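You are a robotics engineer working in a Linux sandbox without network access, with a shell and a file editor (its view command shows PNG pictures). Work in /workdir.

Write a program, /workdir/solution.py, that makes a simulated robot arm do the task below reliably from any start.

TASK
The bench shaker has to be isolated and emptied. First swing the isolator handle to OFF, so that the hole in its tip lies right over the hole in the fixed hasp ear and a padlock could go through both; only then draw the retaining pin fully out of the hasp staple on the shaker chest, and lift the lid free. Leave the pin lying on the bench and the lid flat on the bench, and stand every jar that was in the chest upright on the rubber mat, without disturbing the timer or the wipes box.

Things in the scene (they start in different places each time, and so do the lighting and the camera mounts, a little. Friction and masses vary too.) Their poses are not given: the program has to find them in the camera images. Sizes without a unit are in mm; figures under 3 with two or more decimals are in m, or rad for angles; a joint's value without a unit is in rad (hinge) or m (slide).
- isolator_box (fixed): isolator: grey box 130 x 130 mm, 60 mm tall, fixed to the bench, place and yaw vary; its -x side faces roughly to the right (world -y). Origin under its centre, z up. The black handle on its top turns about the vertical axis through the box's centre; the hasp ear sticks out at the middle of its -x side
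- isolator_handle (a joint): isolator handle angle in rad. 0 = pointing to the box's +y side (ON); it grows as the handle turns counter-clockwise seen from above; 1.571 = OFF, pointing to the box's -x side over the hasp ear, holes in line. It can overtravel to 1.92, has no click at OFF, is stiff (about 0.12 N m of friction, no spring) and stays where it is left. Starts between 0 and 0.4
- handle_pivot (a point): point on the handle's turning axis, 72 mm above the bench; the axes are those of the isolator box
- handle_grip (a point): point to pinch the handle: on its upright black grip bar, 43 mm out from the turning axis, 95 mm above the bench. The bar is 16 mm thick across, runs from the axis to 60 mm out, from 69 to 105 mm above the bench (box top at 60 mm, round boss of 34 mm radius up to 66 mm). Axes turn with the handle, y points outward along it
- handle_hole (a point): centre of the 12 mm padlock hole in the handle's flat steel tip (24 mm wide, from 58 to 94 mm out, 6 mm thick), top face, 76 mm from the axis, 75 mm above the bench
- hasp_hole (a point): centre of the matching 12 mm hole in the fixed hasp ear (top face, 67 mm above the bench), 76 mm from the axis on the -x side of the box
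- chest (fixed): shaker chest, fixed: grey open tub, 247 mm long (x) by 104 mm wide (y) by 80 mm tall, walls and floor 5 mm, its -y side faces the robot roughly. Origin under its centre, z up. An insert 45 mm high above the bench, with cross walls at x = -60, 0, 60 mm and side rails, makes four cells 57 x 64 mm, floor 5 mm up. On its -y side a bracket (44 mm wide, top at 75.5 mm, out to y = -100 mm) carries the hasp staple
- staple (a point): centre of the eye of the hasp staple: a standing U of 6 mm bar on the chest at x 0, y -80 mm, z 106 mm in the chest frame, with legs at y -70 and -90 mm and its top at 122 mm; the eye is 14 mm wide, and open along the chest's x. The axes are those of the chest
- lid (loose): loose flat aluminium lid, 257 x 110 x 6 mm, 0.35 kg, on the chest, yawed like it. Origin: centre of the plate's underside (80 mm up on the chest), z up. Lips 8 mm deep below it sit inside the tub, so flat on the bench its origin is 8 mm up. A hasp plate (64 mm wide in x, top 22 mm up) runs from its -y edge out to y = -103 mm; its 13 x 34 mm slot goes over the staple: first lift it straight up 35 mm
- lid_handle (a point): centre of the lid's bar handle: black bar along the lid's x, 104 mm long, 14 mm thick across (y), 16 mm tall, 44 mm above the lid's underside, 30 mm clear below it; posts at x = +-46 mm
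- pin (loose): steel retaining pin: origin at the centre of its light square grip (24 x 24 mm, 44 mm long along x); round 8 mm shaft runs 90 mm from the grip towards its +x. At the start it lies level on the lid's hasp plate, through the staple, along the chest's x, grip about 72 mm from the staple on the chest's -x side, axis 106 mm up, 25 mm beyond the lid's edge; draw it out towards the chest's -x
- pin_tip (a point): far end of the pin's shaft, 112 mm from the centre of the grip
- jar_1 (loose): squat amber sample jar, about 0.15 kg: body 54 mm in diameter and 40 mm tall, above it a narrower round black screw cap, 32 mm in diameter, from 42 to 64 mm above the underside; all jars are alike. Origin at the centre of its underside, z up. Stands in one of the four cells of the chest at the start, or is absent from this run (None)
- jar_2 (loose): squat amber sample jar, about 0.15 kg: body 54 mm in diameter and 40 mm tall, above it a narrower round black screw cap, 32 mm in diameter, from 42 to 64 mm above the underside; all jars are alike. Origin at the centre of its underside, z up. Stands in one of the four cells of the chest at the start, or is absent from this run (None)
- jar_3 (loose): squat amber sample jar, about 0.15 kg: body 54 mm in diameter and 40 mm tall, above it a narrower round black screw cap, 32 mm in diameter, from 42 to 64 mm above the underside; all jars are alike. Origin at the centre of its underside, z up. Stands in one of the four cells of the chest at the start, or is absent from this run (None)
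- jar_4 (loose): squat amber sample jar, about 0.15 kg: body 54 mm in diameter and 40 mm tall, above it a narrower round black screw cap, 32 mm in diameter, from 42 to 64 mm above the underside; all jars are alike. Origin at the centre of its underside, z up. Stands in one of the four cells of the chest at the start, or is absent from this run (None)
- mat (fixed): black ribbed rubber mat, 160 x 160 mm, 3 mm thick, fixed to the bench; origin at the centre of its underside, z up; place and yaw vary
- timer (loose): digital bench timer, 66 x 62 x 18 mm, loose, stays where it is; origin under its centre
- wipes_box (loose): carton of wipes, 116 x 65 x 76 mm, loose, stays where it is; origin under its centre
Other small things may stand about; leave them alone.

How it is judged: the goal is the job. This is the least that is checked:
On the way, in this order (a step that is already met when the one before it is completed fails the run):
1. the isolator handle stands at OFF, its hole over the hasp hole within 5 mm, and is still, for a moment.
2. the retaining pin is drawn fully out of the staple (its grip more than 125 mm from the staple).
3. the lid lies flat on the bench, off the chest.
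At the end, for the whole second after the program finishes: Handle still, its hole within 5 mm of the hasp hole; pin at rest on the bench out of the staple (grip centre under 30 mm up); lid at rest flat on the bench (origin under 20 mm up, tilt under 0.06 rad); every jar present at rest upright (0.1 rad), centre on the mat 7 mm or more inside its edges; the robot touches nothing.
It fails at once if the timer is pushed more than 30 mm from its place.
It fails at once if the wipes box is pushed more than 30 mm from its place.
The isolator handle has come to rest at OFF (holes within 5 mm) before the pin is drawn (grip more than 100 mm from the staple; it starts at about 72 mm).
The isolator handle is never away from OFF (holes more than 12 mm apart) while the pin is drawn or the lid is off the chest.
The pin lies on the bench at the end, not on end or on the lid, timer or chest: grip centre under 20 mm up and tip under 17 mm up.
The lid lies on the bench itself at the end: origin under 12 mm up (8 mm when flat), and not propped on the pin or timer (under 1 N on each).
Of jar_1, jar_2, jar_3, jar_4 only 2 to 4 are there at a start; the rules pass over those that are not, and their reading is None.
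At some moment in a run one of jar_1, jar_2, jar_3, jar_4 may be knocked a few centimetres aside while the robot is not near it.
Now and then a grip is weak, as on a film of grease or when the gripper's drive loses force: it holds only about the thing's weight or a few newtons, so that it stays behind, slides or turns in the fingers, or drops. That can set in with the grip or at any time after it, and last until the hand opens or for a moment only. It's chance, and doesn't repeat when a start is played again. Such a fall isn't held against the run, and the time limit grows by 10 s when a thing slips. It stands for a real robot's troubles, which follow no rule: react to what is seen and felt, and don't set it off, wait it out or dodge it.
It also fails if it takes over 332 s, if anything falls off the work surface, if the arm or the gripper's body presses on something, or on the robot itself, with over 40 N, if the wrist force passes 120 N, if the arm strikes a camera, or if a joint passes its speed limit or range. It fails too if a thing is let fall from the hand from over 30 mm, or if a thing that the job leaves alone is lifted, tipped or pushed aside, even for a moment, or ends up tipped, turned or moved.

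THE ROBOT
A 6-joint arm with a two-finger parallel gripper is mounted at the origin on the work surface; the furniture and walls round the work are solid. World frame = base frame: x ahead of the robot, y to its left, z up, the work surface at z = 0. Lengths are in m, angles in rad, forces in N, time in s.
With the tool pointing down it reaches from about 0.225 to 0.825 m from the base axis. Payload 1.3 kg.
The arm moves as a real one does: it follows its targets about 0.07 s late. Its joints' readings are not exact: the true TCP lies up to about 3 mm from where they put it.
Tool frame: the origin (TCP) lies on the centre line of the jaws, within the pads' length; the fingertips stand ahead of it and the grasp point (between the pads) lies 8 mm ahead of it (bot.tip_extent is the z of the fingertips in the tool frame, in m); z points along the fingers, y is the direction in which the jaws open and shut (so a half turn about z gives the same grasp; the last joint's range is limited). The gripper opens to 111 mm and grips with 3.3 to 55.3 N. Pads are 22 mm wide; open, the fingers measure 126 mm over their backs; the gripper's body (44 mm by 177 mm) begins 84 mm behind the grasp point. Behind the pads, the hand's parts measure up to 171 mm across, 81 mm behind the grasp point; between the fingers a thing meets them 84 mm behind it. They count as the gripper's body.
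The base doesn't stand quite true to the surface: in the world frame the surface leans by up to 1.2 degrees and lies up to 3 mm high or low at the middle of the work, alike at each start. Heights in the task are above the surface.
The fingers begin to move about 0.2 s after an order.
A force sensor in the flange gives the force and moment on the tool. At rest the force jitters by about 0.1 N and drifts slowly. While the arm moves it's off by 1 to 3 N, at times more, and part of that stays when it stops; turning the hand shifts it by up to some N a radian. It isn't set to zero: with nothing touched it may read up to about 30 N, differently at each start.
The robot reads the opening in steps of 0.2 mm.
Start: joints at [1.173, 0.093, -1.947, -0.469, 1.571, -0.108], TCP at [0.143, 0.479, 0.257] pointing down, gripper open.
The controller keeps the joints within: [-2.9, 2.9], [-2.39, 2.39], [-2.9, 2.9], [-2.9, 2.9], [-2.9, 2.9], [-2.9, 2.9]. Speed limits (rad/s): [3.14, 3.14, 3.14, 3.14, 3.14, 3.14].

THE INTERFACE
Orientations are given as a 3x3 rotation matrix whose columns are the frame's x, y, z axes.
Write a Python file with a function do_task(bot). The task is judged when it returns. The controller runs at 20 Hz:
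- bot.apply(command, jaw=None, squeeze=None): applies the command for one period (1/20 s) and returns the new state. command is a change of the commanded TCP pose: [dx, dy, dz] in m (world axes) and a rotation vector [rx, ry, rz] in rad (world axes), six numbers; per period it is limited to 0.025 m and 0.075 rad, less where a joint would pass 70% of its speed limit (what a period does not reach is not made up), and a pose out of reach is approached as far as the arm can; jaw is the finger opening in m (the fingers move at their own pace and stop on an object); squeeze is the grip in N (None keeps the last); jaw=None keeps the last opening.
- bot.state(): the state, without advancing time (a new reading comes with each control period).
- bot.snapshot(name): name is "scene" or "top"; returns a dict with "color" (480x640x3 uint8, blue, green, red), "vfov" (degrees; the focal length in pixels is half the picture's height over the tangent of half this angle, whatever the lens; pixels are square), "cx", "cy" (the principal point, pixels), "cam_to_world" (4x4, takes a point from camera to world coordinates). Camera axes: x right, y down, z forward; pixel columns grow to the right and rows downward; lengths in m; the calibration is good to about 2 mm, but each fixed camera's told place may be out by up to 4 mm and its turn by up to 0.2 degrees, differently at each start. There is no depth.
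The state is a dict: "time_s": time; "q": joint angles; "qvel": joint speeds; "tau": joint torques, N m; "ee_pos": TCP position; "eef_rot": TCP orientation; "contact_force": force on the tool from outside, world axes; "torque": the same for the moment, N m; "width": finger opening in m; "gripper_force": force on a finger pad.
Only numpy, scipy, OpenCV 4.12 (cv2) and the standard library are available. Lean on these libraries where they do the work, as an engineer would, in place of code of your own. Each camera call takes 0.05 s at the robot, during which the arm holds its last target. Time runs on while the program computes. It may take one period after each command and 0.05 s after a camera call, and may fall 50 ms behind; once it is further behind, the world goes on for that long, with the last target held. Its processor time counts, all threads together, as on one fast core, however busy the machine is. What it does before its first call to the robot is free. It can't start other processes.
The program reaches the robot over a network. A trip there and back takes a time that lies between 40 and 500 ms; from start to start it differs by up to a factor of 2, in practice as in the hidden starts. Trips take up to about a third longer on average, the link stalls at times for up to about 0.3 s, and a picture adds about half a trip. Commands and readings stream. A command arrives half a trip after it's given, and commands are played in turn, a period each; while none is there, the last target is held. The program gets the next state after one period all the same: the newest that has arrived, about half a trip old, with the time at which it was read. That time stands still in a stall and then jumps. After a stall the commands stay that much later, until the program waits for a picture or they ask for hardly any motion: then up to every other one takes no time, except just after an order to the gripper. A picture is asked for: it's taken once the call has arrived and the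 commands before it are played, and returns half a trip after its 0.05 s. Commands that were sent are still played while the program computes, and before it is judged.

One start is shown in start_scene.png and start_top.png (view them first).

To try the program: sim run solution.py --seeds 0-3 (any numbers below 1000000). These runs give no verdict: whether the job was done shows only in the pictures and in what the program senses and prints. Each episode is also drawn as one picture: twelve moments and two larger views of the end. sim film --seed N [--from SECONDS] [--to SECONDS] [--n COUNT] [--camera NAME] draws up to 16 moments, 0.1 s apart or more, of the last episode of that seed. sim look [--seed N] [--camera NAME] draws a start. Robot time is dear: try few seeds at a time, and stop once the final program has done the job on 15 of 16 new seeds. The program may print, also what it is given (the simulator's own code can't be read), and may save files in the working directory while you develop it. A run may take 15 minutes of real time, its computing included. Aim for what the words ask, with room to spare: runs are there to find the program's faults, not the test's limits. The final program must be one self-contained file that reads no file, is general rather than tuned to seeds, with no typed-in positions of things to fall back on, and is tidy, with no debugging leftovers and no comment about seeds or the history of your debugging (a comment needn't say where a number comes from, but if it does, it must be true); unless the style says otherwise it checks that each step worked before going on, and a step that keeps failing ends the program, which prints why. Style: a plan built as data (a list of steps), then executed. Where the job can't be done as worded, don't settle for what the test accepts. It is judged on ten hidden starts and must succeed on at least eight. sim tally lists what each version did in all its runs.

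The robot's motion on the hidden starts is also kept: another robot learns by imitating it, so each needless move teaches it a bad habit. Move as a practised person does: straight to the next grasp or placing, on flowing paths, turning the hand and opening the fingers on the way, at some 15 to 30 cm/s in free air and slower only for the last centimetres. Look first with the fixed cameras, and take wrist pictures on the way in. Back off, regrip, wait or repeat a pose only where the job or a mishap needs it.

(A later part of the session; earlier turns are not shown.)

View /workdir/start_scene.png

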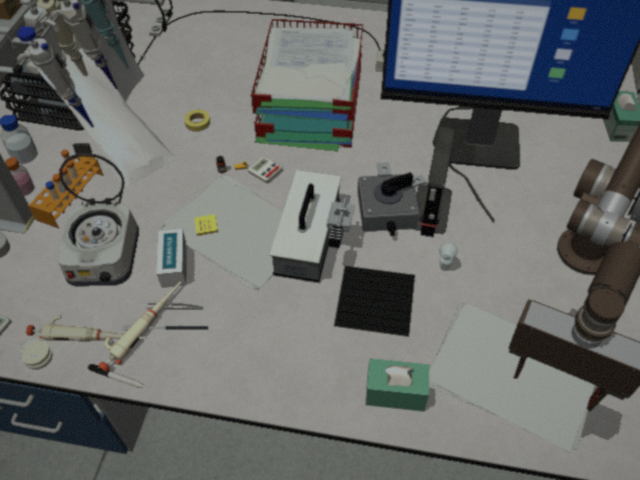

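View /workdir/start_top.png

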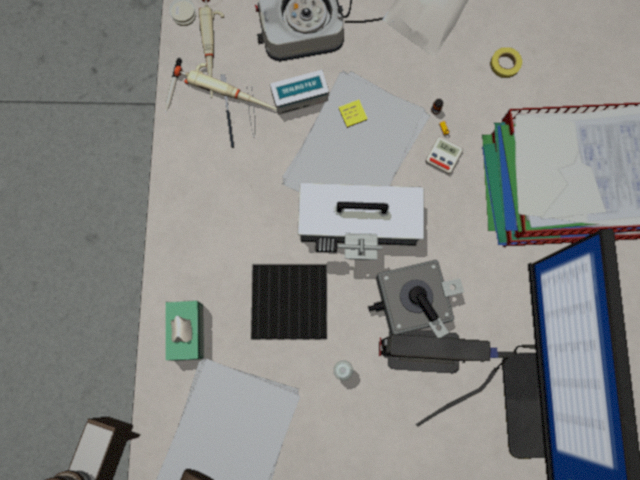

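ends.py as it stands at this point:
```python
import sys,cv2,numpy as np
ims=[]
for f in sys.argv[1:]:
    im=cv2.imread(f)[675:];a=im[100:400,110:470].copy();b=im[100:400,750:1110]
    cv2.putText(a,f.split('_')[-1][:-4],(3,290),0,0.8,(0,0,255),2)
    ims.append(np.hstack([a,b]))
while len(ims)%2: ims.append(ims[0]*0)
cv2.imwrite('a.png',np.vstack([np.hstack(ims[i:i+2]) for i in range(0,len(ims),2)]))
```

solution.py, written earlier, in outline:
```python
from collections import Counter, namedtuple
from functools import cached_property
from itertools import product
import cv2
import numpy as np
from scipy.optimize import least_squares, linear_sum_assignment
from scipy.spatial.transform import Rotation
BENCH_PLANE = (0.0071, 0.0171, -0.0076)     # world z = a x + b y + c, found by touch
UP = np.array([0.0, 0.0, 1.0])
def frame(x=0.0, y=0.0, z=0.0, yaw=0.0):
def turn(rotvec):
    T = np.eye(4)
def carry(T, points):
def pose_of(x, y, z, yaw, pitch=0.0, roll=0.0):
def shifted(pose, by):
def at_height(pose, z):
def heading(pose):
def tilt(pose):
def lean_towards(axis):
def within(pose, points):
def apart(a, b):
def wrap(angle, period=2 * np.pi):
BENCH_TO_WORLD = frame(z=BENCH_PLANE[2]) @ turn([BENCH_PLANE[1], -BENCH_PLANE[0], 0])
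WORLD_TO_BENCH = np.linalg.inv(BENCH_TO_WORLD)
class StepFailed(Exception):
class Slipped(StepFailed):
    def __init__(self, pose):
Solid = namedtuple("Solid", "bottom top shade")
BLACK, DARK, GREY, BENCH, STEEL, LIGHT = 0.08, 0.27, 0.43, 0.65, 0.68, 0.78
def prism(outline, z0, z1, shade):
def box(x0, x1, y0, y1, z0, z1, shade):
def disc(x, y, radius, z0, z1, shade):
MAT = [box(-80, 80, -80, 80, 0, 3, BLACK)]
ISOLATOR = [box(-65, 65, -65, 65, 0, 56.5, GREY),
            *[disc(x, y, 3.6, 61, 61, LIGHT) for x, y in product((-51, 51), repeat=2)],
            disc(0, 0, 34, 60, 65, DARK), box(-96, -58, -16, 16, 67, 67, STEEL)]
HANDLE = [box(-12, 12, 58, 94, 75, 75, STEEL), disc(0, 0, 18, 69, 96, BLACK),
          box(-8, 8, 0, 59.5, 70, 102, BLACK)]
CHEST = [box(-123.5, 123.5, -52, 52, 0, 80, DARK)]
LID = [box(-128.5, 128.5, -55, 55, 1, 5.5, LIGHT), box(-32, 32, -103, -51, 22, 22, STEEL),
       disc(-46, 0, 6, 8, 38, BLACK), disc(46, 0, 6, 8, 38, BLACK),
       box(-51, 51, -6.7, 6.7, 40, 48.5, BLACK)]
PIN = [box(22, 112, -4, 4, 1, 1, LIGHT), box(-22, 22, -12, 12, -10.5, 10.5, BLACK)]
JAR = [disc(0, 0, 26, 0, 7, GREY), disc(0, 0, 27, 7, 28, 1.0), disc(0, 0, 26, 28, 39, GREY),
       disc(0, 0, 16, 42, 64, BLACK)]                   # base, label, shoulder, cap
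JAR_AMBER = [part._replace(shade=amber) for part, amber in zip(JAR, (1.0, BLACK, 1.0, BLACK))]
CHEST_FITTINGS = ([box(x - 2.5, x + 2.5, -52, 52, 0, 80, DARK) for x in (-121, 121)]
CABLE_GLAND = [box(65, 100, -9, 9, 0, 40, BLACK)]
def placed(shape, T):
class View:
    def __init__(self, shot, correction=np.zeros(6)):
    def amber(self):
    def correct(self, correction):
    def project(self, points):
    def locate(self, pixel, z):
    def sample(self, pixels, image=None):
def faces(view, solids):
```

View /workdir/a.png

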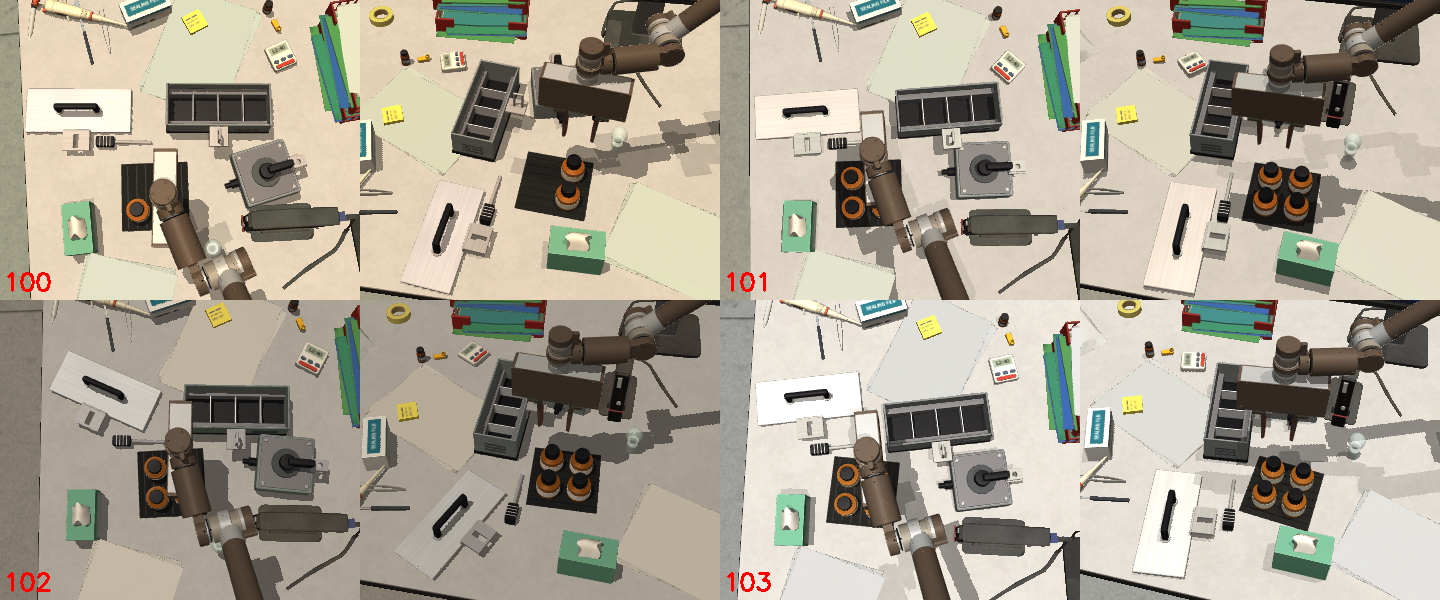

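```bash
cd /workdir && sim run solution.py --seeds 104-109 | sed 's/(forces smoothed.*limit)//' | tee o.txt; python3 ends.py $(grep -o '/workdir/pics/.*png' o.txt)
```

View /workdir/a.png

```text
seed 104: ran (38.17 s, 0.54 s of it while the program computed)
  peaks : {'wrist_N': 8.95, 'joint_speed': 0.36}
  printed:
    done
seed 105: ran (46.0 s, 0.63 s of it while the program computed)
  peaks : {'wrist_N': 11.1, 'joint_speed': 0.36}
  printed:
    lift the hand clear and check the jars: a jar is not where it was put
    stand a jar on the mat: it slipped out of the fingers
    done
seed 106: ran (2.51 s, 0.57 s of it while the program computed)
  peaks : {'wrist_N': 1.82, 'joint_speed': 0.02}
  printed:
    stopped: there is no free place for the lid
seed 107: ran (51.44 s, 0.62 s of it while the program computed)
  peaks : {'wrist_N': 45.73, 'joint_speed': 0.38}
  printed:
    the grip did not hold; gripping again
    the grip did not hold; gripping again
    stand a jar on the mat: the hand ran into something
    done
seed 108: ran (43.47 s, 0.51 s of it while the program computed)
  peaks : {'wrist_N': 13.04, 'joint_speed': 0.38}
  printed:
    done
seed 109: ran (32.17 s, 0.53 s of it while the program computed)
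  peaks : {'wrist_N': 8.67, 'joint_speed': 0.39}
  printed:
    done
seed 104 drawn, picture: /workdir/pics/film_53_104.png
seed 105 drawn, picture: /workdir/pics/film_53_105.png
seed 107 drawn, picture: /workdir/pics/film_53_107.png
seed 108 drawn, picture: /workdir/pics/film_53_108.png
seed 109 drawn, picture: /workdir/pics/film_53_109.png
6 run
```

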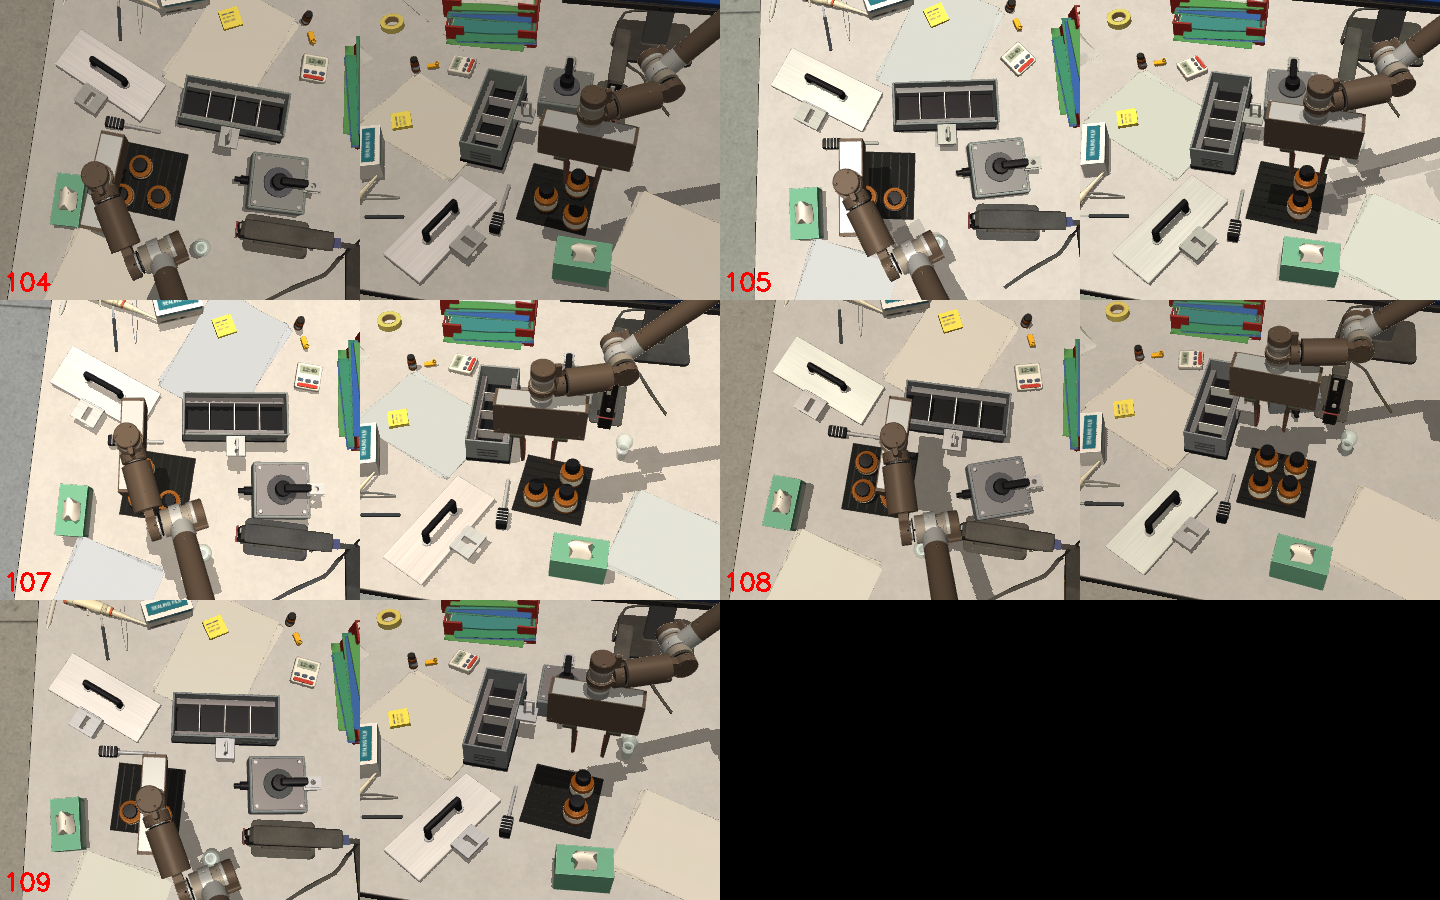

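```bash
cd /workdir && cat t5.py; ls *.py; cat collect.py 2>/dev/null; sim look --seed 106 --camera top
```

View /workdir/pics/film_53_107.png

```text
import pickle,time
from solution import *
np.set_printoptions(precision=3,suppress=True,linewidth=200)
class B:
    def __init__(s,d): s.d=d
    def snapshot(s,n): return s.d[n][0]
    def state(s): return s.d['state']
ims=[]
for s in range(16):
    t=time.process_time();c=Cell(B(pickle.load(open(f'data/s{s}.pkl','rb'))));dt=time.process_time()-t
    print(s,round(dt,2),c.lid_place[:2,3],round(heading(c.lid_place),2),c.pin_place[:2,3],round(heading(c.pin_place),2),round(c.handle,3),[round(see(View(c.bot.d[n][0],c.corrections[n]),T,0.006)[0],2) for see,T in((see_pin,c.pin),(see_lid,c.lid)) for n in('top','scene')])
    sp=c.space;im=c.first_top.sample(c.first_top.project(sp.points),c.first_top.color)
    im[~sp.bare]//=2;im[sp.cover(c.lid_place,LID_AREA)]=(255,0,0);im[sp.cover(c.pin_place,PIN_AREA)]=(0,0,255);ims.append(im[::-1,::-1])
cv2.imwrite('a.png',np.vstack([np.hstack(ims[i*4:i*4+4]) for i in range(4)]))
dev.py
devwrap.py
ends.py
fr.py
grab.py
p1_geom.py
p2_vision.py
p3_arm.py
p4_job.py
p4_try.py
pics.py
probe.py
show.py
solution.py
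t1.py
t10.py
t11.py
t12.py
t2.py
t3.py
t4.py
t5.py
t6.py
t7.py
t8.py
t9.py
try.py
viz.py
picture: /workdir/pics/look_3.png
```

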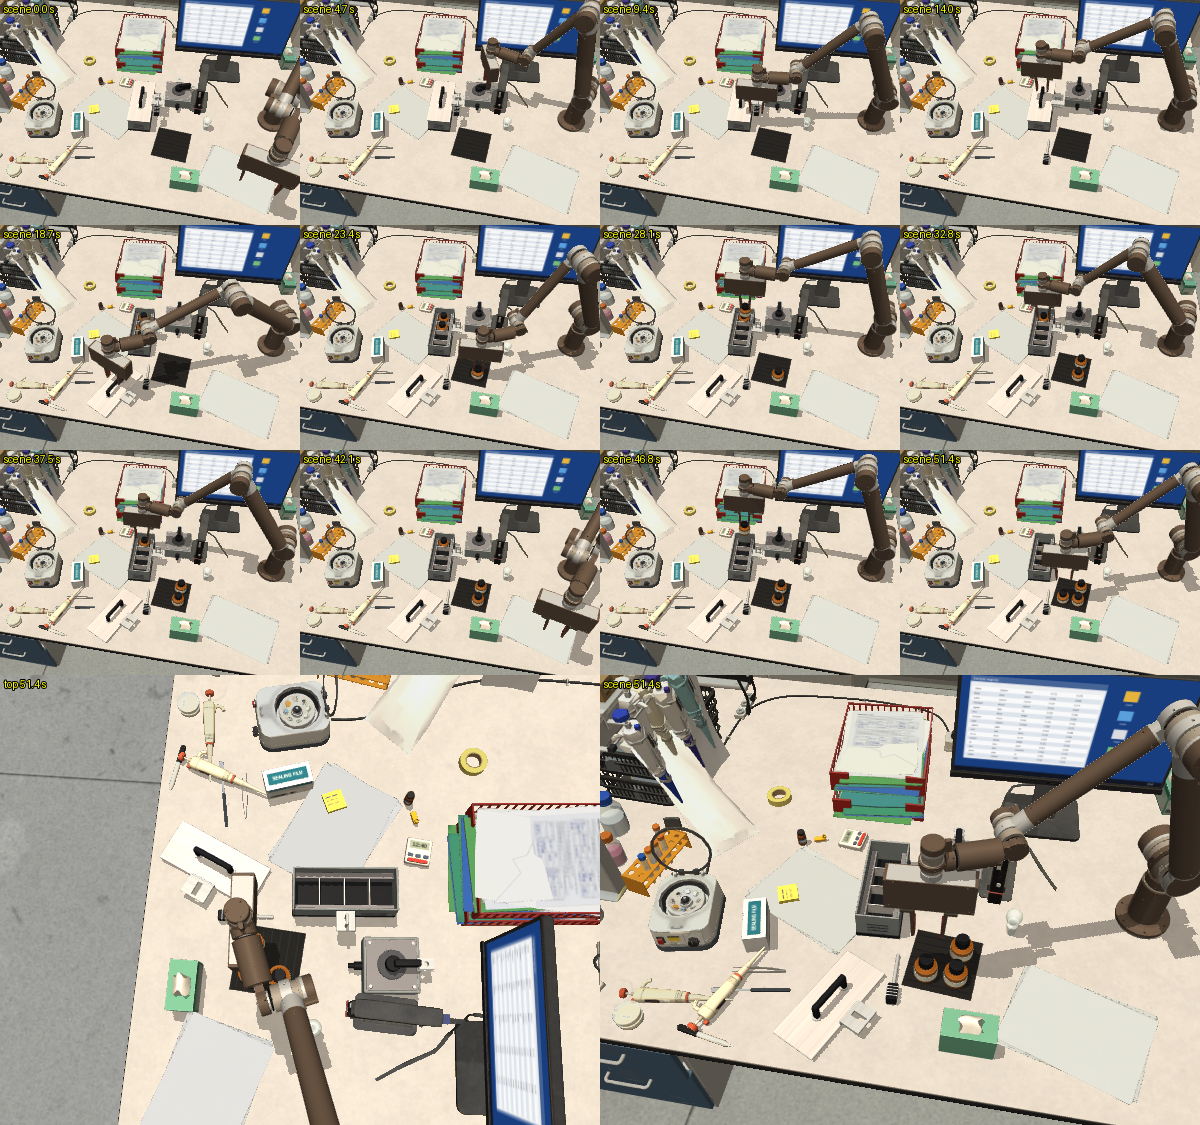

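```bash
cd /workdir && cat grab.py; sim film --seed 107 --from 33 --to 39.5 --n 16 --camera scene
```

View /workdir/pics/look_3.png

```text
import numpy as np, pickle, time, os
def do_task(bot):
    s=bot.state()
    d={'state':s,'tip':bot.tip_extent}
    for n in ('top','scene'):
        d[n]=[bot.snapshot(n) for _ in range(2)]
    name='data/g_%d.pkl'%(time.time()*1000)
    pickle.dump(d,open(name,'wb'))
    print(name, bot.state()['time_s'])
picture: /workdir/pics/part_3_107.png
```

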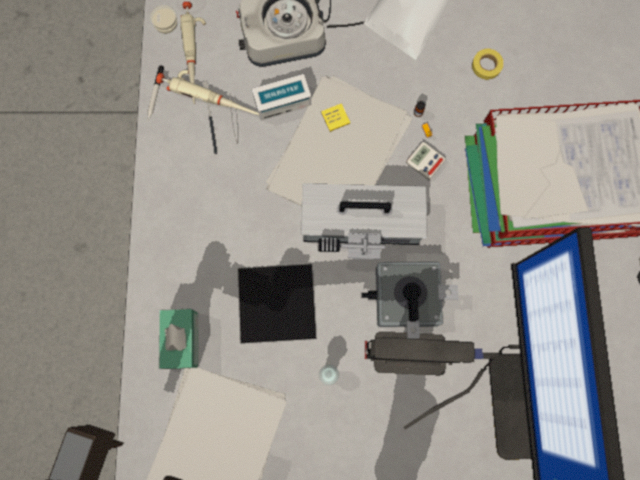

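```bash
cd /workdir && cat > grab.py <<'E'
import pickle, time
def do_task(bot):
    d={'state':bot.state()}
    for n in ('top','scene'): d[n]=[bot.snapshot(n)]
    name='data/g_%d.pkl'%(time.time()*1e6)
    pickle.dump(d,open(name,'wb'));print(name)
E
(sim run grab.py --seeds 106; sim run grab.py --seeds 20-59) > o.txt; python3 - <<'E'
import re,os
t=open('o.txt').read()
for blk in re.split(r'(?m)^(?=seed \d+:)',t):
    m=re.match(r'seed (\d+):',blk);f=re.search(r'data/g_\d+.pkl',blk)
    if m and f: os.rename(f.group(0),f'data/s{m.group(1)}.pkl')
E
tail -3 o.txt; ls data/s*.pkl | wc -l
cat > t5.py <<'E'
import pickle,time,sys,glob
import solution
from solution import *
np.set_printoptions(precision=3,suppress=True,linewidth=200)
class B:
    def __init__(s,d): s.d=d
    def snapshot(s,n): return s.d[n][0]
    def state(s): return s.d['state']
seeds=[int(a) for a in sys.argv[1:]] or sorted(int(f[6:-4]) for f in glob.glob('data/s*.pkl'))
ims=[]
for s in seeds:
    c=Cell.__new__(Cell);t=time.process_time()
    try: c.__init__(B(pickle.load(open(f'data/s{s}.pkl','rb'))))
    except StepFailed as e: print(s,'FAIL',e)
    dt=time.process_time()-t
    if not hasattr(c,'space'): continue
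    sp=c.space;v=c.first_views[0];im=v.sample(v.project(sp.points),v.color);im[~sp.bare]//=2
    if getattr(c,'lid_place',None) is not None:
        free=sp.bare&~sp.cover(c.pin_place,PIN_AREA)
        room=cv2.distanceTransform(free.astype(np.uint8),cv2.DIST_L2,3)[sp.cover(c.lid_place,LID_AREA)].min()*2
        print(s,round(dt,2),c.lid_place[:2,3],'%.2f room %.0f'%(heading(c.lid_place),room),c.pin_place[:2,3],round(heading(c.pin_place),2),round(c.handle,2),[round(see(View(c.bot.d[n][0],c.corrections[n]),T,0.006)[0],2) for see,T in((see_pin,c.pin),(see_lid,c.lid)) for n in('top','scene')])
        im[sp.cover(c.lid_place,LID_AREA)]=(255,0,0);im[sp.cover(c.pin_place,PIN_AREA)]=(0,0,255)
    im=im[::-1,::-1][:340,:380].copy();cv2.putText(im,str(s),(3,20),0,0.7,(0,0,255),2);ims.append(im)
k=4 if len(ims)<=16 else 8
while len(ims)%k: ims.append(ims[0]*0)
im=np.vstack([np.hstack(ims[i:i+k]) for i in range(0,len(ims),k)])
cv2.imwrite('a.png',im if k==4 else cv2.resize(im,None,fx=.6,fy=.6,interpolation=cv2.INTER_AREA))
E
OMP_NUM_THREADS=1 python3 t5.py
```

View /workdir/a.png

View /workdir/pics/part_3_107.png

```text
  printed:
    data/g_1799228764392430.pkl
40 run
57
0 0.63 [0.688 0.378] -1.59 room 10 [0.588 0.31 ] -1.69 0.23 [0.92, 0.85, 0.83, 0.79]
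1 0.5 [0.656 0.378] -1.59 room 10 [0.564 0.306] -1.49 0.1 [0.92, 0.84, 0.78, 0.8]
2 0.51 [0.696 0.362] -1.97 room 8 [0.58  0.318] -1.67 0.23 [0.95, 0.84, 0.79, 0.82]
3 0.51 [0.696 0.35 ] -2.05 room 14 [0.56 0.33] -1.55 0.32 [0.92, 0.84, 0.81, 0.8]
4 0.52 [0.692 0.378] -1.67 room 4 [0.588 0.322] -1.67 0.31 [0.93, 0.89, 0.83, 0.76]
5 0.51 [0.7   0.362] -2.02 room 11 [0.576 0.338] -1.62 0.19 [0.92, 0.87, 0.81, 0.77]
6 0.49 [0.66  0.378] -1.60 room 10 [0.572 0.31 ] -1.6 0.12 [0.94, 0.83, 0.78, 0.77]
7 0.51 [0.7   0.366] -2.04 room 13 [0.576 0.338] -1.64 0.11 [0.95, 0.88, 0.81, 0.74]
8 0.51 [0.692 0.374] -1.50 room 8 [0.56 0.35] -1.5 0.29 [0.95, 0.86, 0.81, 0.8]
9 0.5 [0.66  0.374] -1.51 room 8 [0.58  0.294] -1.51 0.16 [0.95, 0.86, 0.76, 0.77]
10 0.51 [0.68  0.378] -1.66 room 7 [0.588 0.31 ] -1.66 0.34 [0.96, 0.87, 0.82, 0.77]
11 0.5 [0.692 0.362] -1.98 room 9 [0.576 0.318] -1.68 0.08 [0.92, 0.85, 0.75, 0.75]
12 0.5 [0.696 0.366] -2.05 room 13 [0.572 0.342] -1.65 0.18 [0.93, 0.85, 0.81, 0.72]
13 0.5 [0.7   0.362] -2.03 room 13 [0.576 0.334] -1.63 0.19 [0.97, 0.85, 0.81, 0.81]
14 0.51 [0.692 0.354] -2.08 room 17 [0.552 0.342] -1.48 0.08 [0.93, 0.82, 0.81, 0.77]
15 0.52 [0.696 0.366] -1.98 room 7 [0.588 0.338] -1.68 0.19 [0.93, 0.85, 0.78, 0.76]
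20 FAIL there is no free place for the lid
21 0.51 [0.692 0.366] -1.87 room 4 [0.592 0.326] -1.67 0.0 [0.93, 0.88, 0.75, 0.73]
22 0.52 [0.672 0.35 ] -1.94 room 14 [0.548 0.31 ] -1.54 0.26 [0.95, 0.8, 0.84, 0.79]
23 0.52 [0.704 0.35 ] -2.07 room 5 [0.584 0.326] -1.67 0.28 [0.92, 0.88, 0.79, 0.76]
24 0.51 [0.668 0.366] -1.87 room 15 [0.552 0.318] -1.57 0.08 [0.97, 0.85, 0.79, 0.75]
25 0.5 [0.66  0.374] -1.60 room 8 [0.564 0.294] -1.6 0.02 [0.92, 0.86, 0.71, 0.75]
26 0.49 [0.68  0.362] -1.92 room 13 [0.556 0.314] -1.52 0.12 [0.96, 0.8, 0.84, 0.8]
27 0.47 [0.692 0.362] -2.00 room 15 [0.556 0.33 ] -1.5 0.39 [0.93, 0.77, 0.78, 0.8]
28 FAIL there is no free place for the lid
29 0.48 [0.688 0.346] -2.03 room 15 [0.56  0.322] -1.63 0.07 [0.95, 0.83, 0.84, 0.81]
30 0.49 [0.684 0.378] -1.55 room 10 [0.552 0.334] -1.55 0.32 [0.94, 0.83, 0.77, 0.77]
31 0.49 [0.668 0.378] -1.58 room 8 [0.584 0.294] -1.58 0.1 [0.96, 0.87, 0.72, 0.7]
32 0.48 [0.692 0.358] -2.01 room 10 [0.568 0.326] -1.61 0.32 [0.97, 0.87, 0.83, 0.79]
33 0.47 [0.688 0.378] -1.83 room 3 [0.568 0.342] -1.63 0.27 [0.95, 0.84, 0.82, 0.75]
34 0.49 [0.672 0.374] -1.54 room 11 [0.54 0.33] -1.44 -0.0 [0.94, 0.88, 0.78, 0.76]
35 0.5 [0.692 0.374] -1.47 room 10 [0.564 0.318] -1.47 0.12 [0.93, 0.86, 0.8, 0.83]
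36 0.5 [0.668 0.378] -1.60 room 8 [0.584 0.314] -1.6 0.09 [0.93, 0.86, 0.79, 0.78]
37 0.48 [0.696 0.354] -2.02 room 12 [0.564 0.334] -1.52 0.34 [0.95, 0.85, 0.83, 0.78]
38 0.49 [0.66  0.378] -1.54 room 10 [0.58 0.31] -1.54 0.21 [0.92, 0.79, 0.8, 0.8]
39 0.48 [0.676 0.37 ] -1.82 room 8 [0.572 0.318] -1.62 0.36 [0.94, 0.86, 0.84, 0.78]
40 0.47 [0.7   0.366] -1.98 room 5 [0.588 0.33 ] -1.68 0.25 [0.92, 0.86, 0.78, 0.78]
41 0.47 [0.684 0.374] -1.49 room 11 [0.552 0.334] -1.49 0.12 [0.91, 0.86, 0.79, 0.79]
42 0.47 [0.684 0.338] -2.03 room 16 [0.548 0.326] -1.53 0.18 [0.97, 0.81, 0.76, 0.77]
43 0.47 [0.664 0.382] -1.59 room 8 [0.576 0.306] -1.49 0.16 [0.91, 0.79, 0.82, 0.79]
44 0.49 [0.692 0.378] -1.66 room 6 [0.6   0.314] -1.36 0.36 [0.94, 0.81, 0.75, 0.76]
45 0.47 [0.688 0.342] -2.04 room 15 [0.556 0.314] -1.54 -0.01 [0.95, 0.8, 0.74, 0.75]
46 0.49 [0.652 0.374] -1.54 room 10 [0.572 0.29 ] -1.54 0.18 [0.95, 0.83, 0.82, 0.76]
47 0.49 [0.7   0.366] -1.96 room 9 [0.588 0.334] -1.66 0.37 [0.94, 0.9, 0.83, 0.78]
48 0.49 [0.696 0.358] -2.02 room 16 [0.56  0.322] -1.52 0.25 [0.94, 0.78, 0.76, 0.76]
49 0.51 [0.692 0.378] -1.54 room 11 [0.56  0.334] -1.54 0.28 [0.91, 0.86, 0.81, 0.77]
50 0.47 [0.684 0.362] -1.96 room 15 [0.548 0.326] -1.46 0.35 [0.93, 0.78, 0.8, 0.83]
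51 0.48 [0.664 0.378] -1.64 room 8 [0.576 0.31 ] -1.64 0.22 [0.9, 0.84, 0.82, 0.74]
52 FAIL there is no free place for the lid
53 0.48 [0.692 0.374] -1.47 room 11 [0.56  0.334] -1.47 0.25 [0.95, 0.86, 0.8, 0.82]
54 0.48 [0.7   0.358] -2.02 room 11 [0.576 0.318] -1.62 0.12 [0.92, 0.85, 0.79, 0.79]
55 0.49 [0.7   0.366] -2.04 room 12 [0.576 0.342] -1.64 0.34 [0.94, 0.87, 0.76, 0.71]
56 0.49 [0.668 0.374] -1.52 room 11 [0.584 0.294] -1.52 0.22 [0.9, 0.82, 0.77, 0.78]
57 0.5 [0.684 0.362] -1.91 room 13 [0.568 0.318] -1.61 0.14 [0.94, 0.85, 0.85, 0.8]
58 0.5 [0.7   0.366] -2.04 room 8 [0.572 0.338] -1.64 0.09 [0.94, 0.88, 0.81, 0.8]
59 0.5 [0.704 0.358] -2.10 room 12 [0.568 0.338] -1.6 0.08 [0.91, 0.85, 0.84, 0.79]
106 FAIL there is no free place for the lid
```

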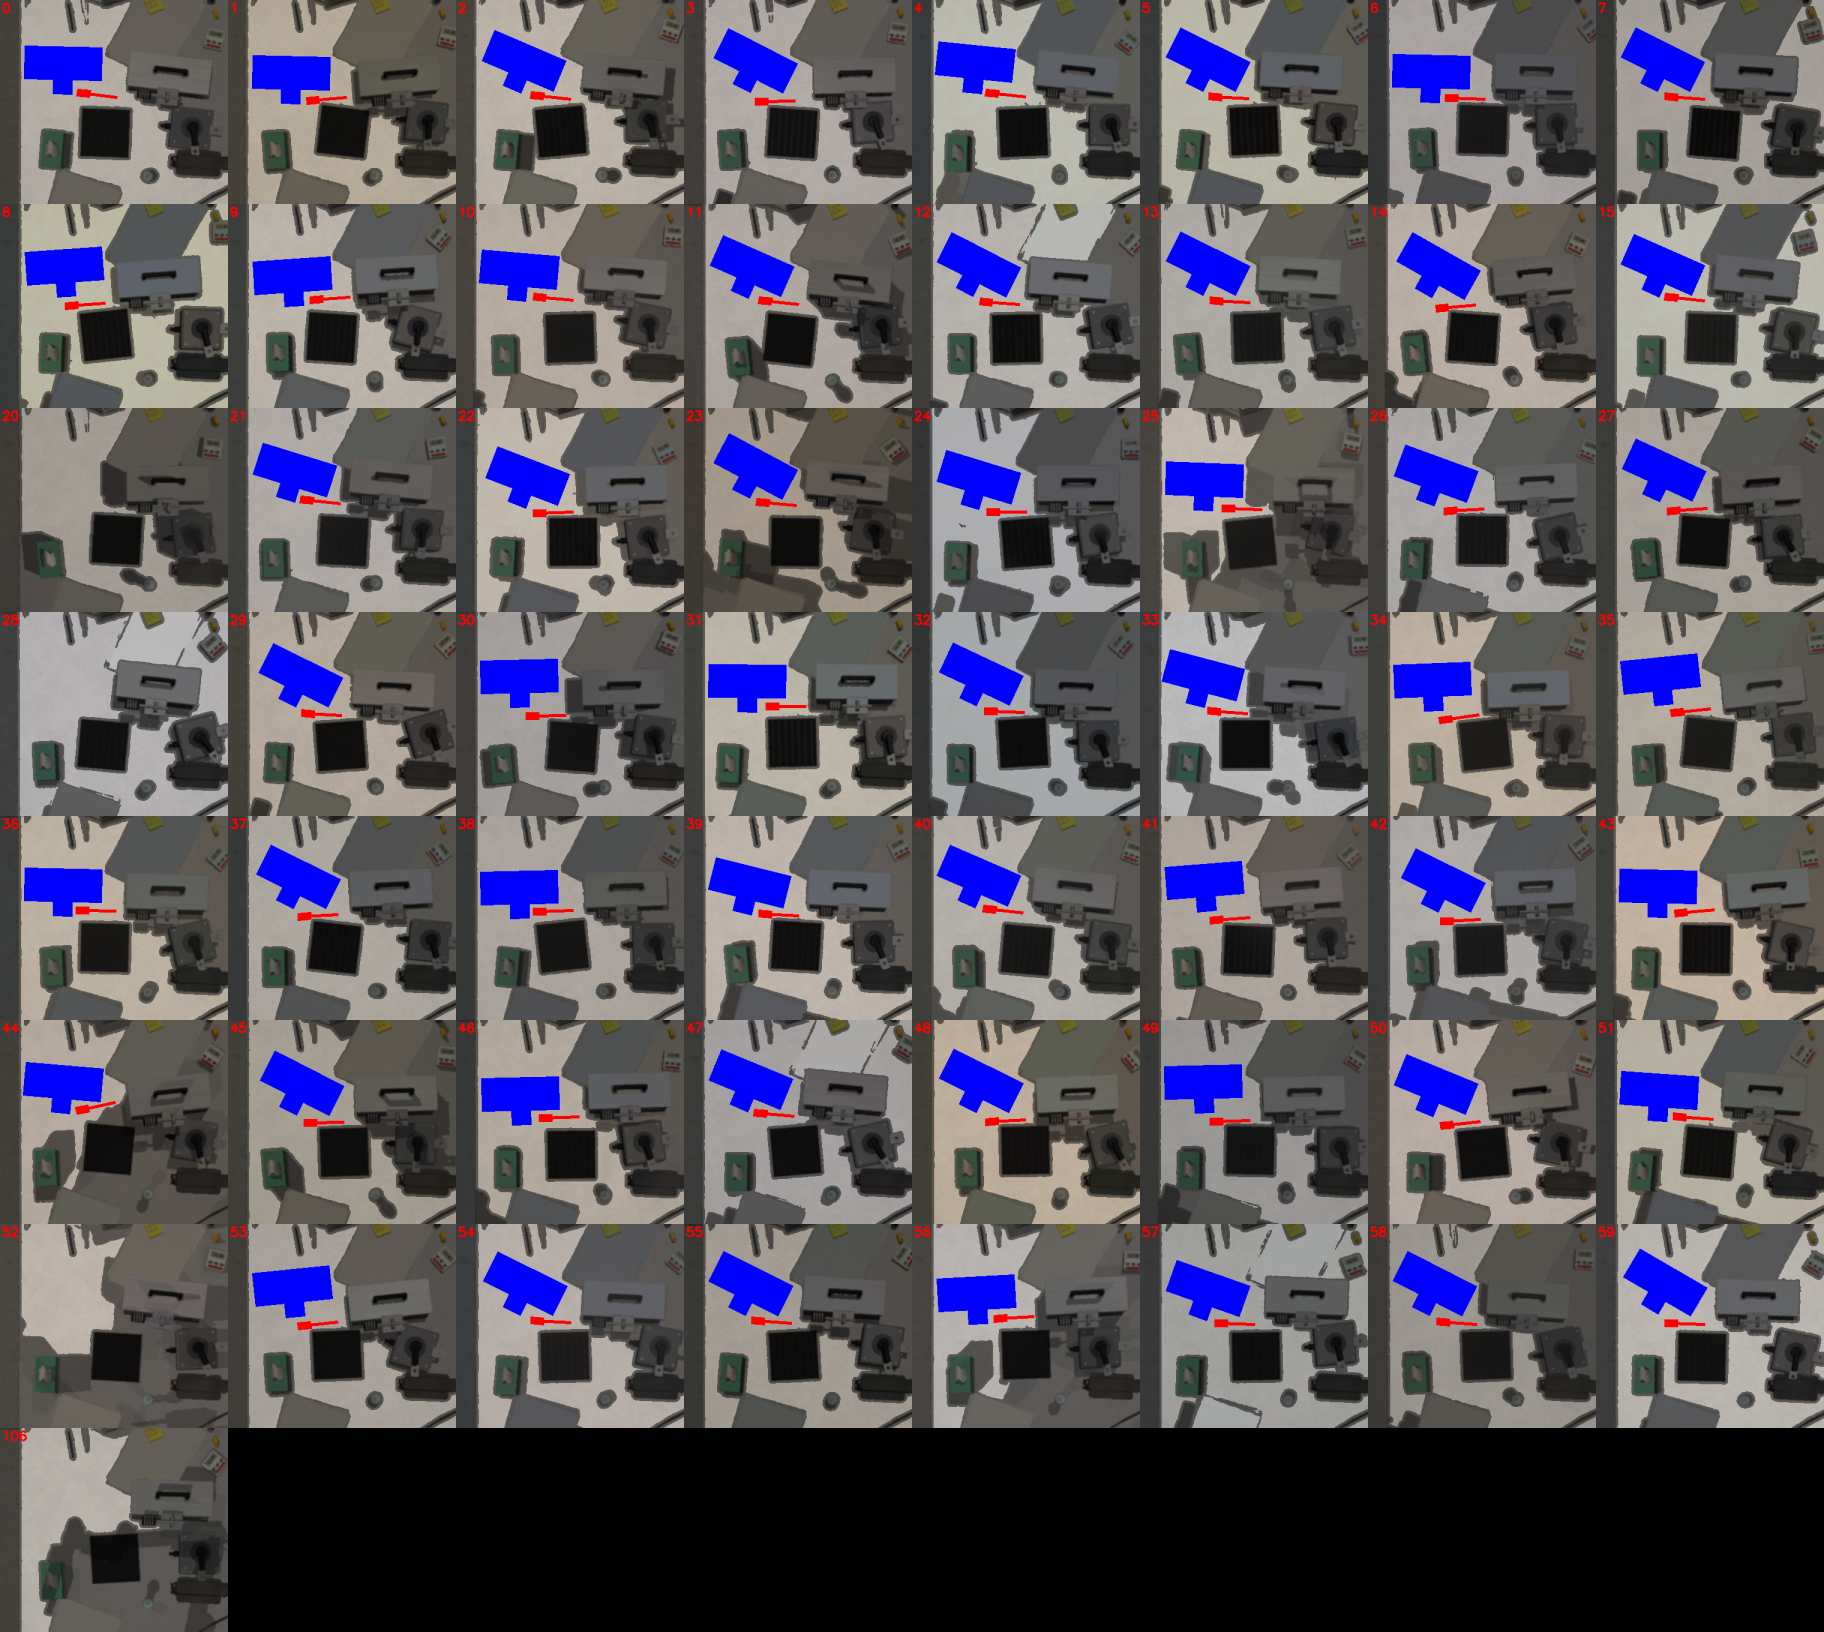

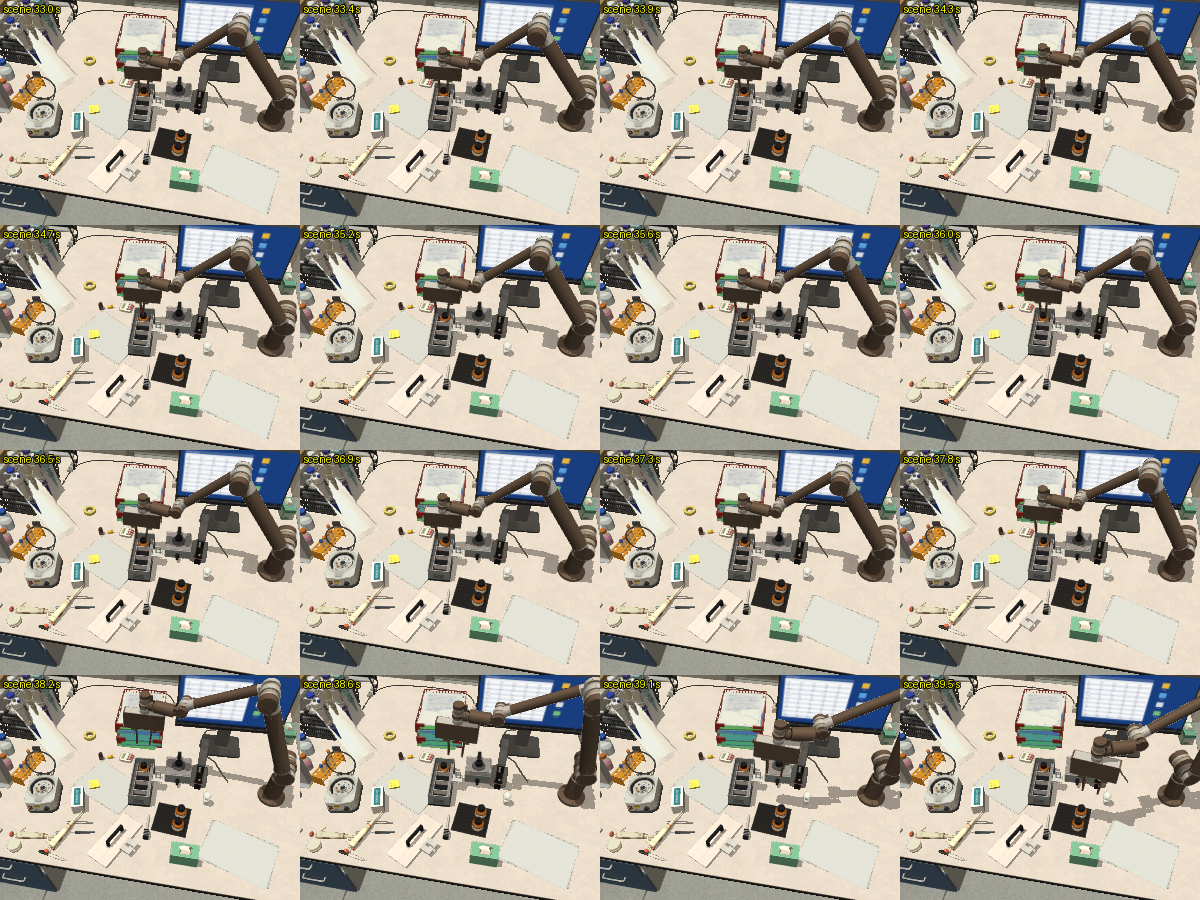

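```bash
cd /workdir && cat > t13.py <<'E'
import pickle,sys
from solution import *
np.set_printoptions(precision=2,suppress=True,linewidth=200)
for s in (20,23,25,44,52,56,106,3):
    d=pickle.load(open(f'data/s{s}.pkl','rb'));vs=[View(d[n][0]) for n in('top','scene')]
    sp=FreeSpace(vs[0]);ims=[v.sample(v.project(sp.points),v.color).astype(np.float32)/255 for v in vs]
    lab=cv2.GaussianBlur(cv2.cvtColor(ims[0],cv2.COLOR_BGR2Lab),(0,0),1.5)
    slope=np.sqrt((cv2.Sobel(lab,-1,1,0)**2+cv2.Sobel(lab,-1,0,1)**2).sum(2))/8
    _,l,st,_=cv2.connectedComponentsWithStats((slope>.5).astype(np.uint8));sm=(l==0)|(st[l,4]<40)
    n,l,st,ce=cv2.connectedComponentsWithStats(sm.astype(np.uint8),connectivity=4)
    ref=[np.median(i[sp.bare],0) for i in ims];print(s,ref)
    for k in np.argsort(-st[1:,4])+1:
        if st[k,4]<120: break
        c=ce[k][::-1]*.002+sp.CORNER
        if c[1]>0.0 and c[0]>.3: print('  ',st[k,4],c,*[np.median(i[l==k],0)/r for i,r in zip(ims,ref)])
E
OMP_NUM_THREADS=1 python3 t13.py
```

```text
20 [array([0.58, 0.61, 0.63], dtype=float32), array([0.62, 0.65, 0.65], dtype=float32)]
   57612 [0.47 0.2 ] [1. 1. 1.] [1. 1. 1.]
   10207 [0.55 0.56] [0.74 0.77 0.77] [0.72 0.75 0.75]
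   4827 [0.46 0.2 ] [0.18 0.18 0.18] [0.19 0.19 0.19]
   1651 [0.64 0.21] [0.56 0.57 0.57] [0.55 0.55 0.55]
   1024 [0.42 0.48] [0.56 0.57 0.57] [0.54 0.54 0.54]
   482 [0.5  0.04] [0.57 0.57 0.57] [0.55 0.55 0.55]
   284 [0.35 0.42] [0.76 0.92 0.57] [0.42 0.49 0.32]
   226 [0.43 0.03] [0.59 0.59 0.58] [0.56 0.56 0.56]
   213 [0.33 0.15] [0.57 0.57 0.57] [0.55 0.55 0.55]
   208 [0.44 0.42] [0.76 0.92 0.57] [0.42 0.5  0.34]
23 [array([0.54, 0.6 , 0.64], dtype=float32), array([0.58, 0.64, 0.66], dtype=float32)]
   51316 [0.52 0.21] [1. 1. 1.] [1. 1. 1.]
   9761 [0.56 0.56] [0.72 0.75 0.75] [0.71 0.73 0.74]
   9189 [0.81 0.06] [1.04 1.08 1.09] [1.05 1.07 1.09]
   4725 [0.45 0.22] [0.17 0.16 0.15] [0.24 0.24 0.24]
   3862 [0.66 0.06] [1.2  1.17 1.17] [1.15 1.13 1.14]
   1268 [0.39 0.34] [0.69 0.68 0.69] [0.68 0.69 0.68]
   1245 [0.33 0.47] [0.83 0.83 0.83] [0.81 0.81 0.81]
   501 [0.48 0.  ] [0.68 0.66 0.67] [0.66 0.62 0.6 ]
   337 [0.34 0.34] [0.53 0.53 0.52] [0.54 0.54 0.53]
   256 [0.88 0.18] [0.7  0.69 0.69] [0.71 0.71 0.71]
   201 [0.36 0.44] [0.75 0.91 0.56] [0.7  0.81 0.54]
   197 [0.44 0.43] [0.75 0.91 0.56] [0.76 0.83 0.61]
   173 [0.48 0.42] [0.83 0.84 0.83] [0.83 0.83 0.83]
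   128 [0.35 0.11] [0.85 0.85 0.85] [0.85 0.85 0.85]
25 [array([0.68, 0.72, 0.75], dtype=float32), array([0.55, 0.58, 0.6 ], dtype=float32)]
   31001 [0.62 0.39] [1. 1. 1.] [1. 1. 1.]
   9990 [0.8  0.07] [1.03 1.07 1.06] [1.03 1.07 1.07]
   9629 [0.55 0.56] [0.71 0.74 0.74] [0.69 0.72 0.72]
   4978 [0.45 0.22] [0.27 0.27 0.27] [0.14 0.14 0.14]
   3462 [0.65 0.01] [1.04 1.04 1.04] [0.96 0.96 0.95]
   1957 [0.63 0.19] [0.93 0.93 0.94] [0.93 0.93 0.93]
   1423 [0.42 0.48] [0.92 0.93 0.93] [0.91 0.91 0.91]
   1381 [0.33 0.25] [0.85 0.85 0.85] [0.85 0.85 0.85]
   1034 [0.36 0.07] [0.86 0.85 0.85] [0.86 0.86 0.86]
   920 [0.86 0.21] [0.69 0.69 0.69] [0.66 0.66 0.66]
   759 [0.44 0.35] [0.86 0.86 0.86] [0.84 0.87 0.84]
   661 [0.51 0.11] [0.68 0.68 0.68] [0.66 0.67 0.67]
   515 [0.41 0.12] [0.98 0.98 0.98] [1.   1.01 1.01]
   459 [0.51 0.06] [0.61 0.61 0.61] [0.59 0.59 0.58]
   377 [0.33 0.15] [0.79 0.79 0.79] [0.79 0.78 0.78]
   265 [0.63 0.01] [1.04 1.04 1.04] [1.04 1.03 1.02]
   262 [0.41 0.02] [0.68 0.68 0.68] [0.66 0.67 0.67]
   221 [0.42 0.08] [0.68 0.68 0.68] [0.66 0.66 0.66]
   148 [0.31 0.41] [0.69 0.69 0.69] [0.64 0.65 0.65]
   141 [0.44 0.42] [0.76 0.9  0.6 ] [0.51 0.56 0.42]
44 [array([0.62, 0.66, 0.71], dtype=float32), array([0.58, 0.61, 0.64], dtype=float32)]
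   33086 [0.62 0.39] [1. 1. 1.] [1. 1. 1.]
   10100 [0.8  0.07] [1.04 1.08 1.03] [1.05 1.08 1.08]
   9259 [0.55 0.56] [0.72 0.75 0.72] [0.7  0.73 0.72]
   4673 [0.47 0.23] [0.15 0.15 0.15] [0.15 0.14 0.14]
   3293 [0.65 0.03] [1.07 1.05 1.04] [0.68 0.67 0.66]
   1562 [0.46 0.38] [0.9 0.9 0.9] [0.89 0.9  0.9 ]
   831 [0.53 0.09] [0.56 0.56 0.56] [0.55 0.56 0.56]
   559 [0.58 0.22] [0.91 0.91 0.91] [0.92 0.92 0.91]
   465 [0.88 0.22] [0.66 0.66 0.66] [0.66 0.65 0.65]
   425 [0.32 0.43] [0.65 0.65 0.65] [0.64 0.63 0.63]
   414 [0.36 0.31] [0.9 0.9 0.9] [0.9 0.9 0.9]
   335 [0.68 0.  ] [0.96 0.93 0.93] [1.05 1.03 1.02]
   334 [0.37 0.06] [0.91 0.91 0.92] [0.92 0.92 0.92]
   165 [0.36 0.43] [0.75 0.91 0.57] [0.45 0.49 0.35]
52 [array([0.66, 0.7 , 0.74], dtype=float32), array([0.6 , 0.64, 0.66], dtype=float32)]
   26438 [0.69 0.37] [1. 1. 1.] [1. 1. 1.]
   9879 [0.55 0.56] [0.75 0.78 0.78] [0.73 0.75 0.75]
   9100 [0.8  0.06] [1.07 1.1  1.11] [1.07 1.1  1.11]
   4722 [0.46 0.2 ] [0.16 0.15 0.15] [0.15 0.15 0.15]
   2670 [0.33 0.21] [1.   0.99 0.99] [1.   0.99 1.  ]
   2113 [0.4  0.33] [0.76 0.76 0.76] [0.75 0.75 0.75]
   2092 [0.39 0.07] [1.01 1.01 1.  ] [1.01 1.01 1.01]
   2026 [0.53 0.12] [0.95 0.94 0.95] [0.95 0.94 0.95]
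   1659 [0.47 0.48] [0.92 0.92 0.92] [0.9 0.9 0.9]
   1141 [0.67 0.14] [1.15 1.11 1.13] [0.65 0.63 0.62]
   874 [0.3  0.45] [0.93 0.93 0.93] [0.92 0.91 0.92]
   731 [0.86 0.24] [0.93 0.93 0.93] [0.94 0.94 0.94]
   728 [0.67 0.21] [0.91 0.91 0.91] [0.91 0.9  0.91]
   375 [0.69 0.08] [1.04 1.01 1.02] [1.12 1.07 1.09]
   368 [0.63 0.05] [1.08 1.03 1.05] [1.12 1.08 1.1 ]
   296 [0.52 0.03] [0.86 0.86 0.86] [0.86 0.85 0.86]
   237 [0.32 0.03] [0.78 0.78 0.77] [0.77 0.77 0.77]
   188 [0.35 0.13] [0.92 0.92 0.92] [0.92 0.92 0.92]
   185 [0.64 0.04] [1.14 1.09 1.11] [1.12 1.07 1.09]
   122 [0.36 0.37] [0.67 0.67 0.67] [0.68 0.8  0.54]
   122 [0.44 0.42] [0.75 0.91 0.57] [0.7  0.82 0.54]
56 [array([0.68, 0.7 , 0.72], dtype=float32), array([0.64, 0.64, 0.65], dtype=float32)]
   36371 [0.61 0.38] [1. 1. 1.] [1. 1. 1.]
   9845 [0.55 0.56] [0.74 0.76 0.77] [0.72 0.74 0.75]
   9645 [0.8  0.07] [1.07 1.12 1.1 ] [1.07 1.12 1.12]
   4690 [0.46 0.21] [0.16 0.16 0.15] [0.16 0.16 0.15]
   3446 [0.66 0.01] [1.13 1.11 1.09] [0.88 0.87 0.86]
   1704 [0.44 0.36] [0.91 0.92 0.91] [0.91 0.91 0.9 ]
   1025 [0.34 0.23] [0.91 0.92 0.91] [0.91 0.91 0.91]
   919 [0.56 0.11] [0.7  0.69 0.69] [0.68 0.68 0.68]
   663 [0.45 0.09] [0.93 0.93 0.92] [0.92 0.93 0.92]
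   366 [0.36 0.05] [0.93 0.93 0.93] [0.93 0.94 0.93]
   287 [0.88 0.21] [0.7  0.69 0.69] [0.68 0.68 0.68]
   271 [0.32 0.43] [0.68 0.68 0.68] [0.66 0.66 0.66]
   218 [0.45 0.  ] [0.59 0.6  0.58] [0.41 0.4  0.38]
   187 [0.35 0.42] [0.75 0.91 0.56] [0.48 0.57 0.37]
   146 [0.44 0.43] [0.76 0.92 0.56] [0.48 0.56 0.36]
   120 [0.5  0.01] [0.64 0.65 0.63] [0.41 0.4  0.37]
106 [array([0.66, 0.69, 0.71], dtype=float32), array([0.62, 0.64, 0.66], dtype=float32)]
   34384 [0.62 0.38] [1. 1. 1.] [1. 1. 1.]
   9521 [0.55 0.56] [0.72 0.74 0.75] [0.7  0.73 0.73]
   9238 [0.8  0.07] [1.03 1.07 1.08] [1.06 1.09 1.1 ]
   3667 [0.66 0.02] [1.06 1.05 1.04] [0.79 0.79 0.78]
   2314 [0.43 0.2 ] [0.17 0.16 0.17] [0.17 0.16 0.16]
   1869 [0.51 0.35] [0.68 0.68 0.69] [0.68 0.67 0.68]
   1857 [0.5  0.21] [0.11 0.11 0.11] [0.11 0.1  0.11]
   770 [0.52 0.07] [0.68 0.68 0.68] [0.69 0.68 0.68]
   477 [0.36 0.34] [0.93 0.93 0.93] [0.79 0.91 0.66]
   202 [0.36 0.08] [0.68 0.68 0.68] [0.69 0.69 0.68]
   189 [0.88 0.18] [0.93 0.93 0.93] [0.95 0.95 0.95]
   186 [0.54 0.02] [0.61 0.61 0.61] [0.62 0.61 0.61]
   158 [0.34 0.43] [0.52 0.62 0.39] [0.46 0.54 0.35]
   155 [0.43 0.4 ] [0.52 0.62 0.39] [0.6  0.71 0.46]
   148 [0.56 0.17] [0.68 0.68 0.68] [0.68 0.68 0.68]
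   139 [0.7 0. ] [0.71 0.7  0.69] [1.11 1.1  1.1 ]
   130 [0.41 0.36] [0.61 0.6  0.6 ] [0.66 0.72 0.65]
3 [array([0.64, 0.66, 0.69], dtype=float32), array([0.58, 0.59, 0.6 ], dtype=float32)]
   66934 [0.47 0.21] [1. 1. 1.] [1. 1. 1.]
   10126 [0.8  0.07] [1.05 1.09 1.1 ] [1.04 1.07 1.09]
   9941 [0.55 0.56] [0.71 0.74 0.74] [0.69 0.72 0.72]
   5023 [0.65 0.02] [1.15 1.15 1.14] [1.01 1.01 1.01]
   264 [0.36 0.43] [0.77 0.93 0.58] [0.37 0.44 0.28]
   240 [0.44 0.43] [0.77 0.93 0.58] [0.41 0.47 0.33]
   145 [0.46 0.22] [0.19 0.19 0.18] [0.18 0.18 0.17]
   142 [0.46 0.24] [0.19 0.19 0.18] [0.18 0.18 0.18]
   137 [0.45 0.2 ] [0.19 0.19 0.18] [0.18 0.18 0.17]
   137 [0.46 0.28] [0.18 0.18 0.18] [0.18 0.18 0.16]
   136 [0.46 0.26] [0.18 0.19 0.18] [0.18 0.18 0.17]
```

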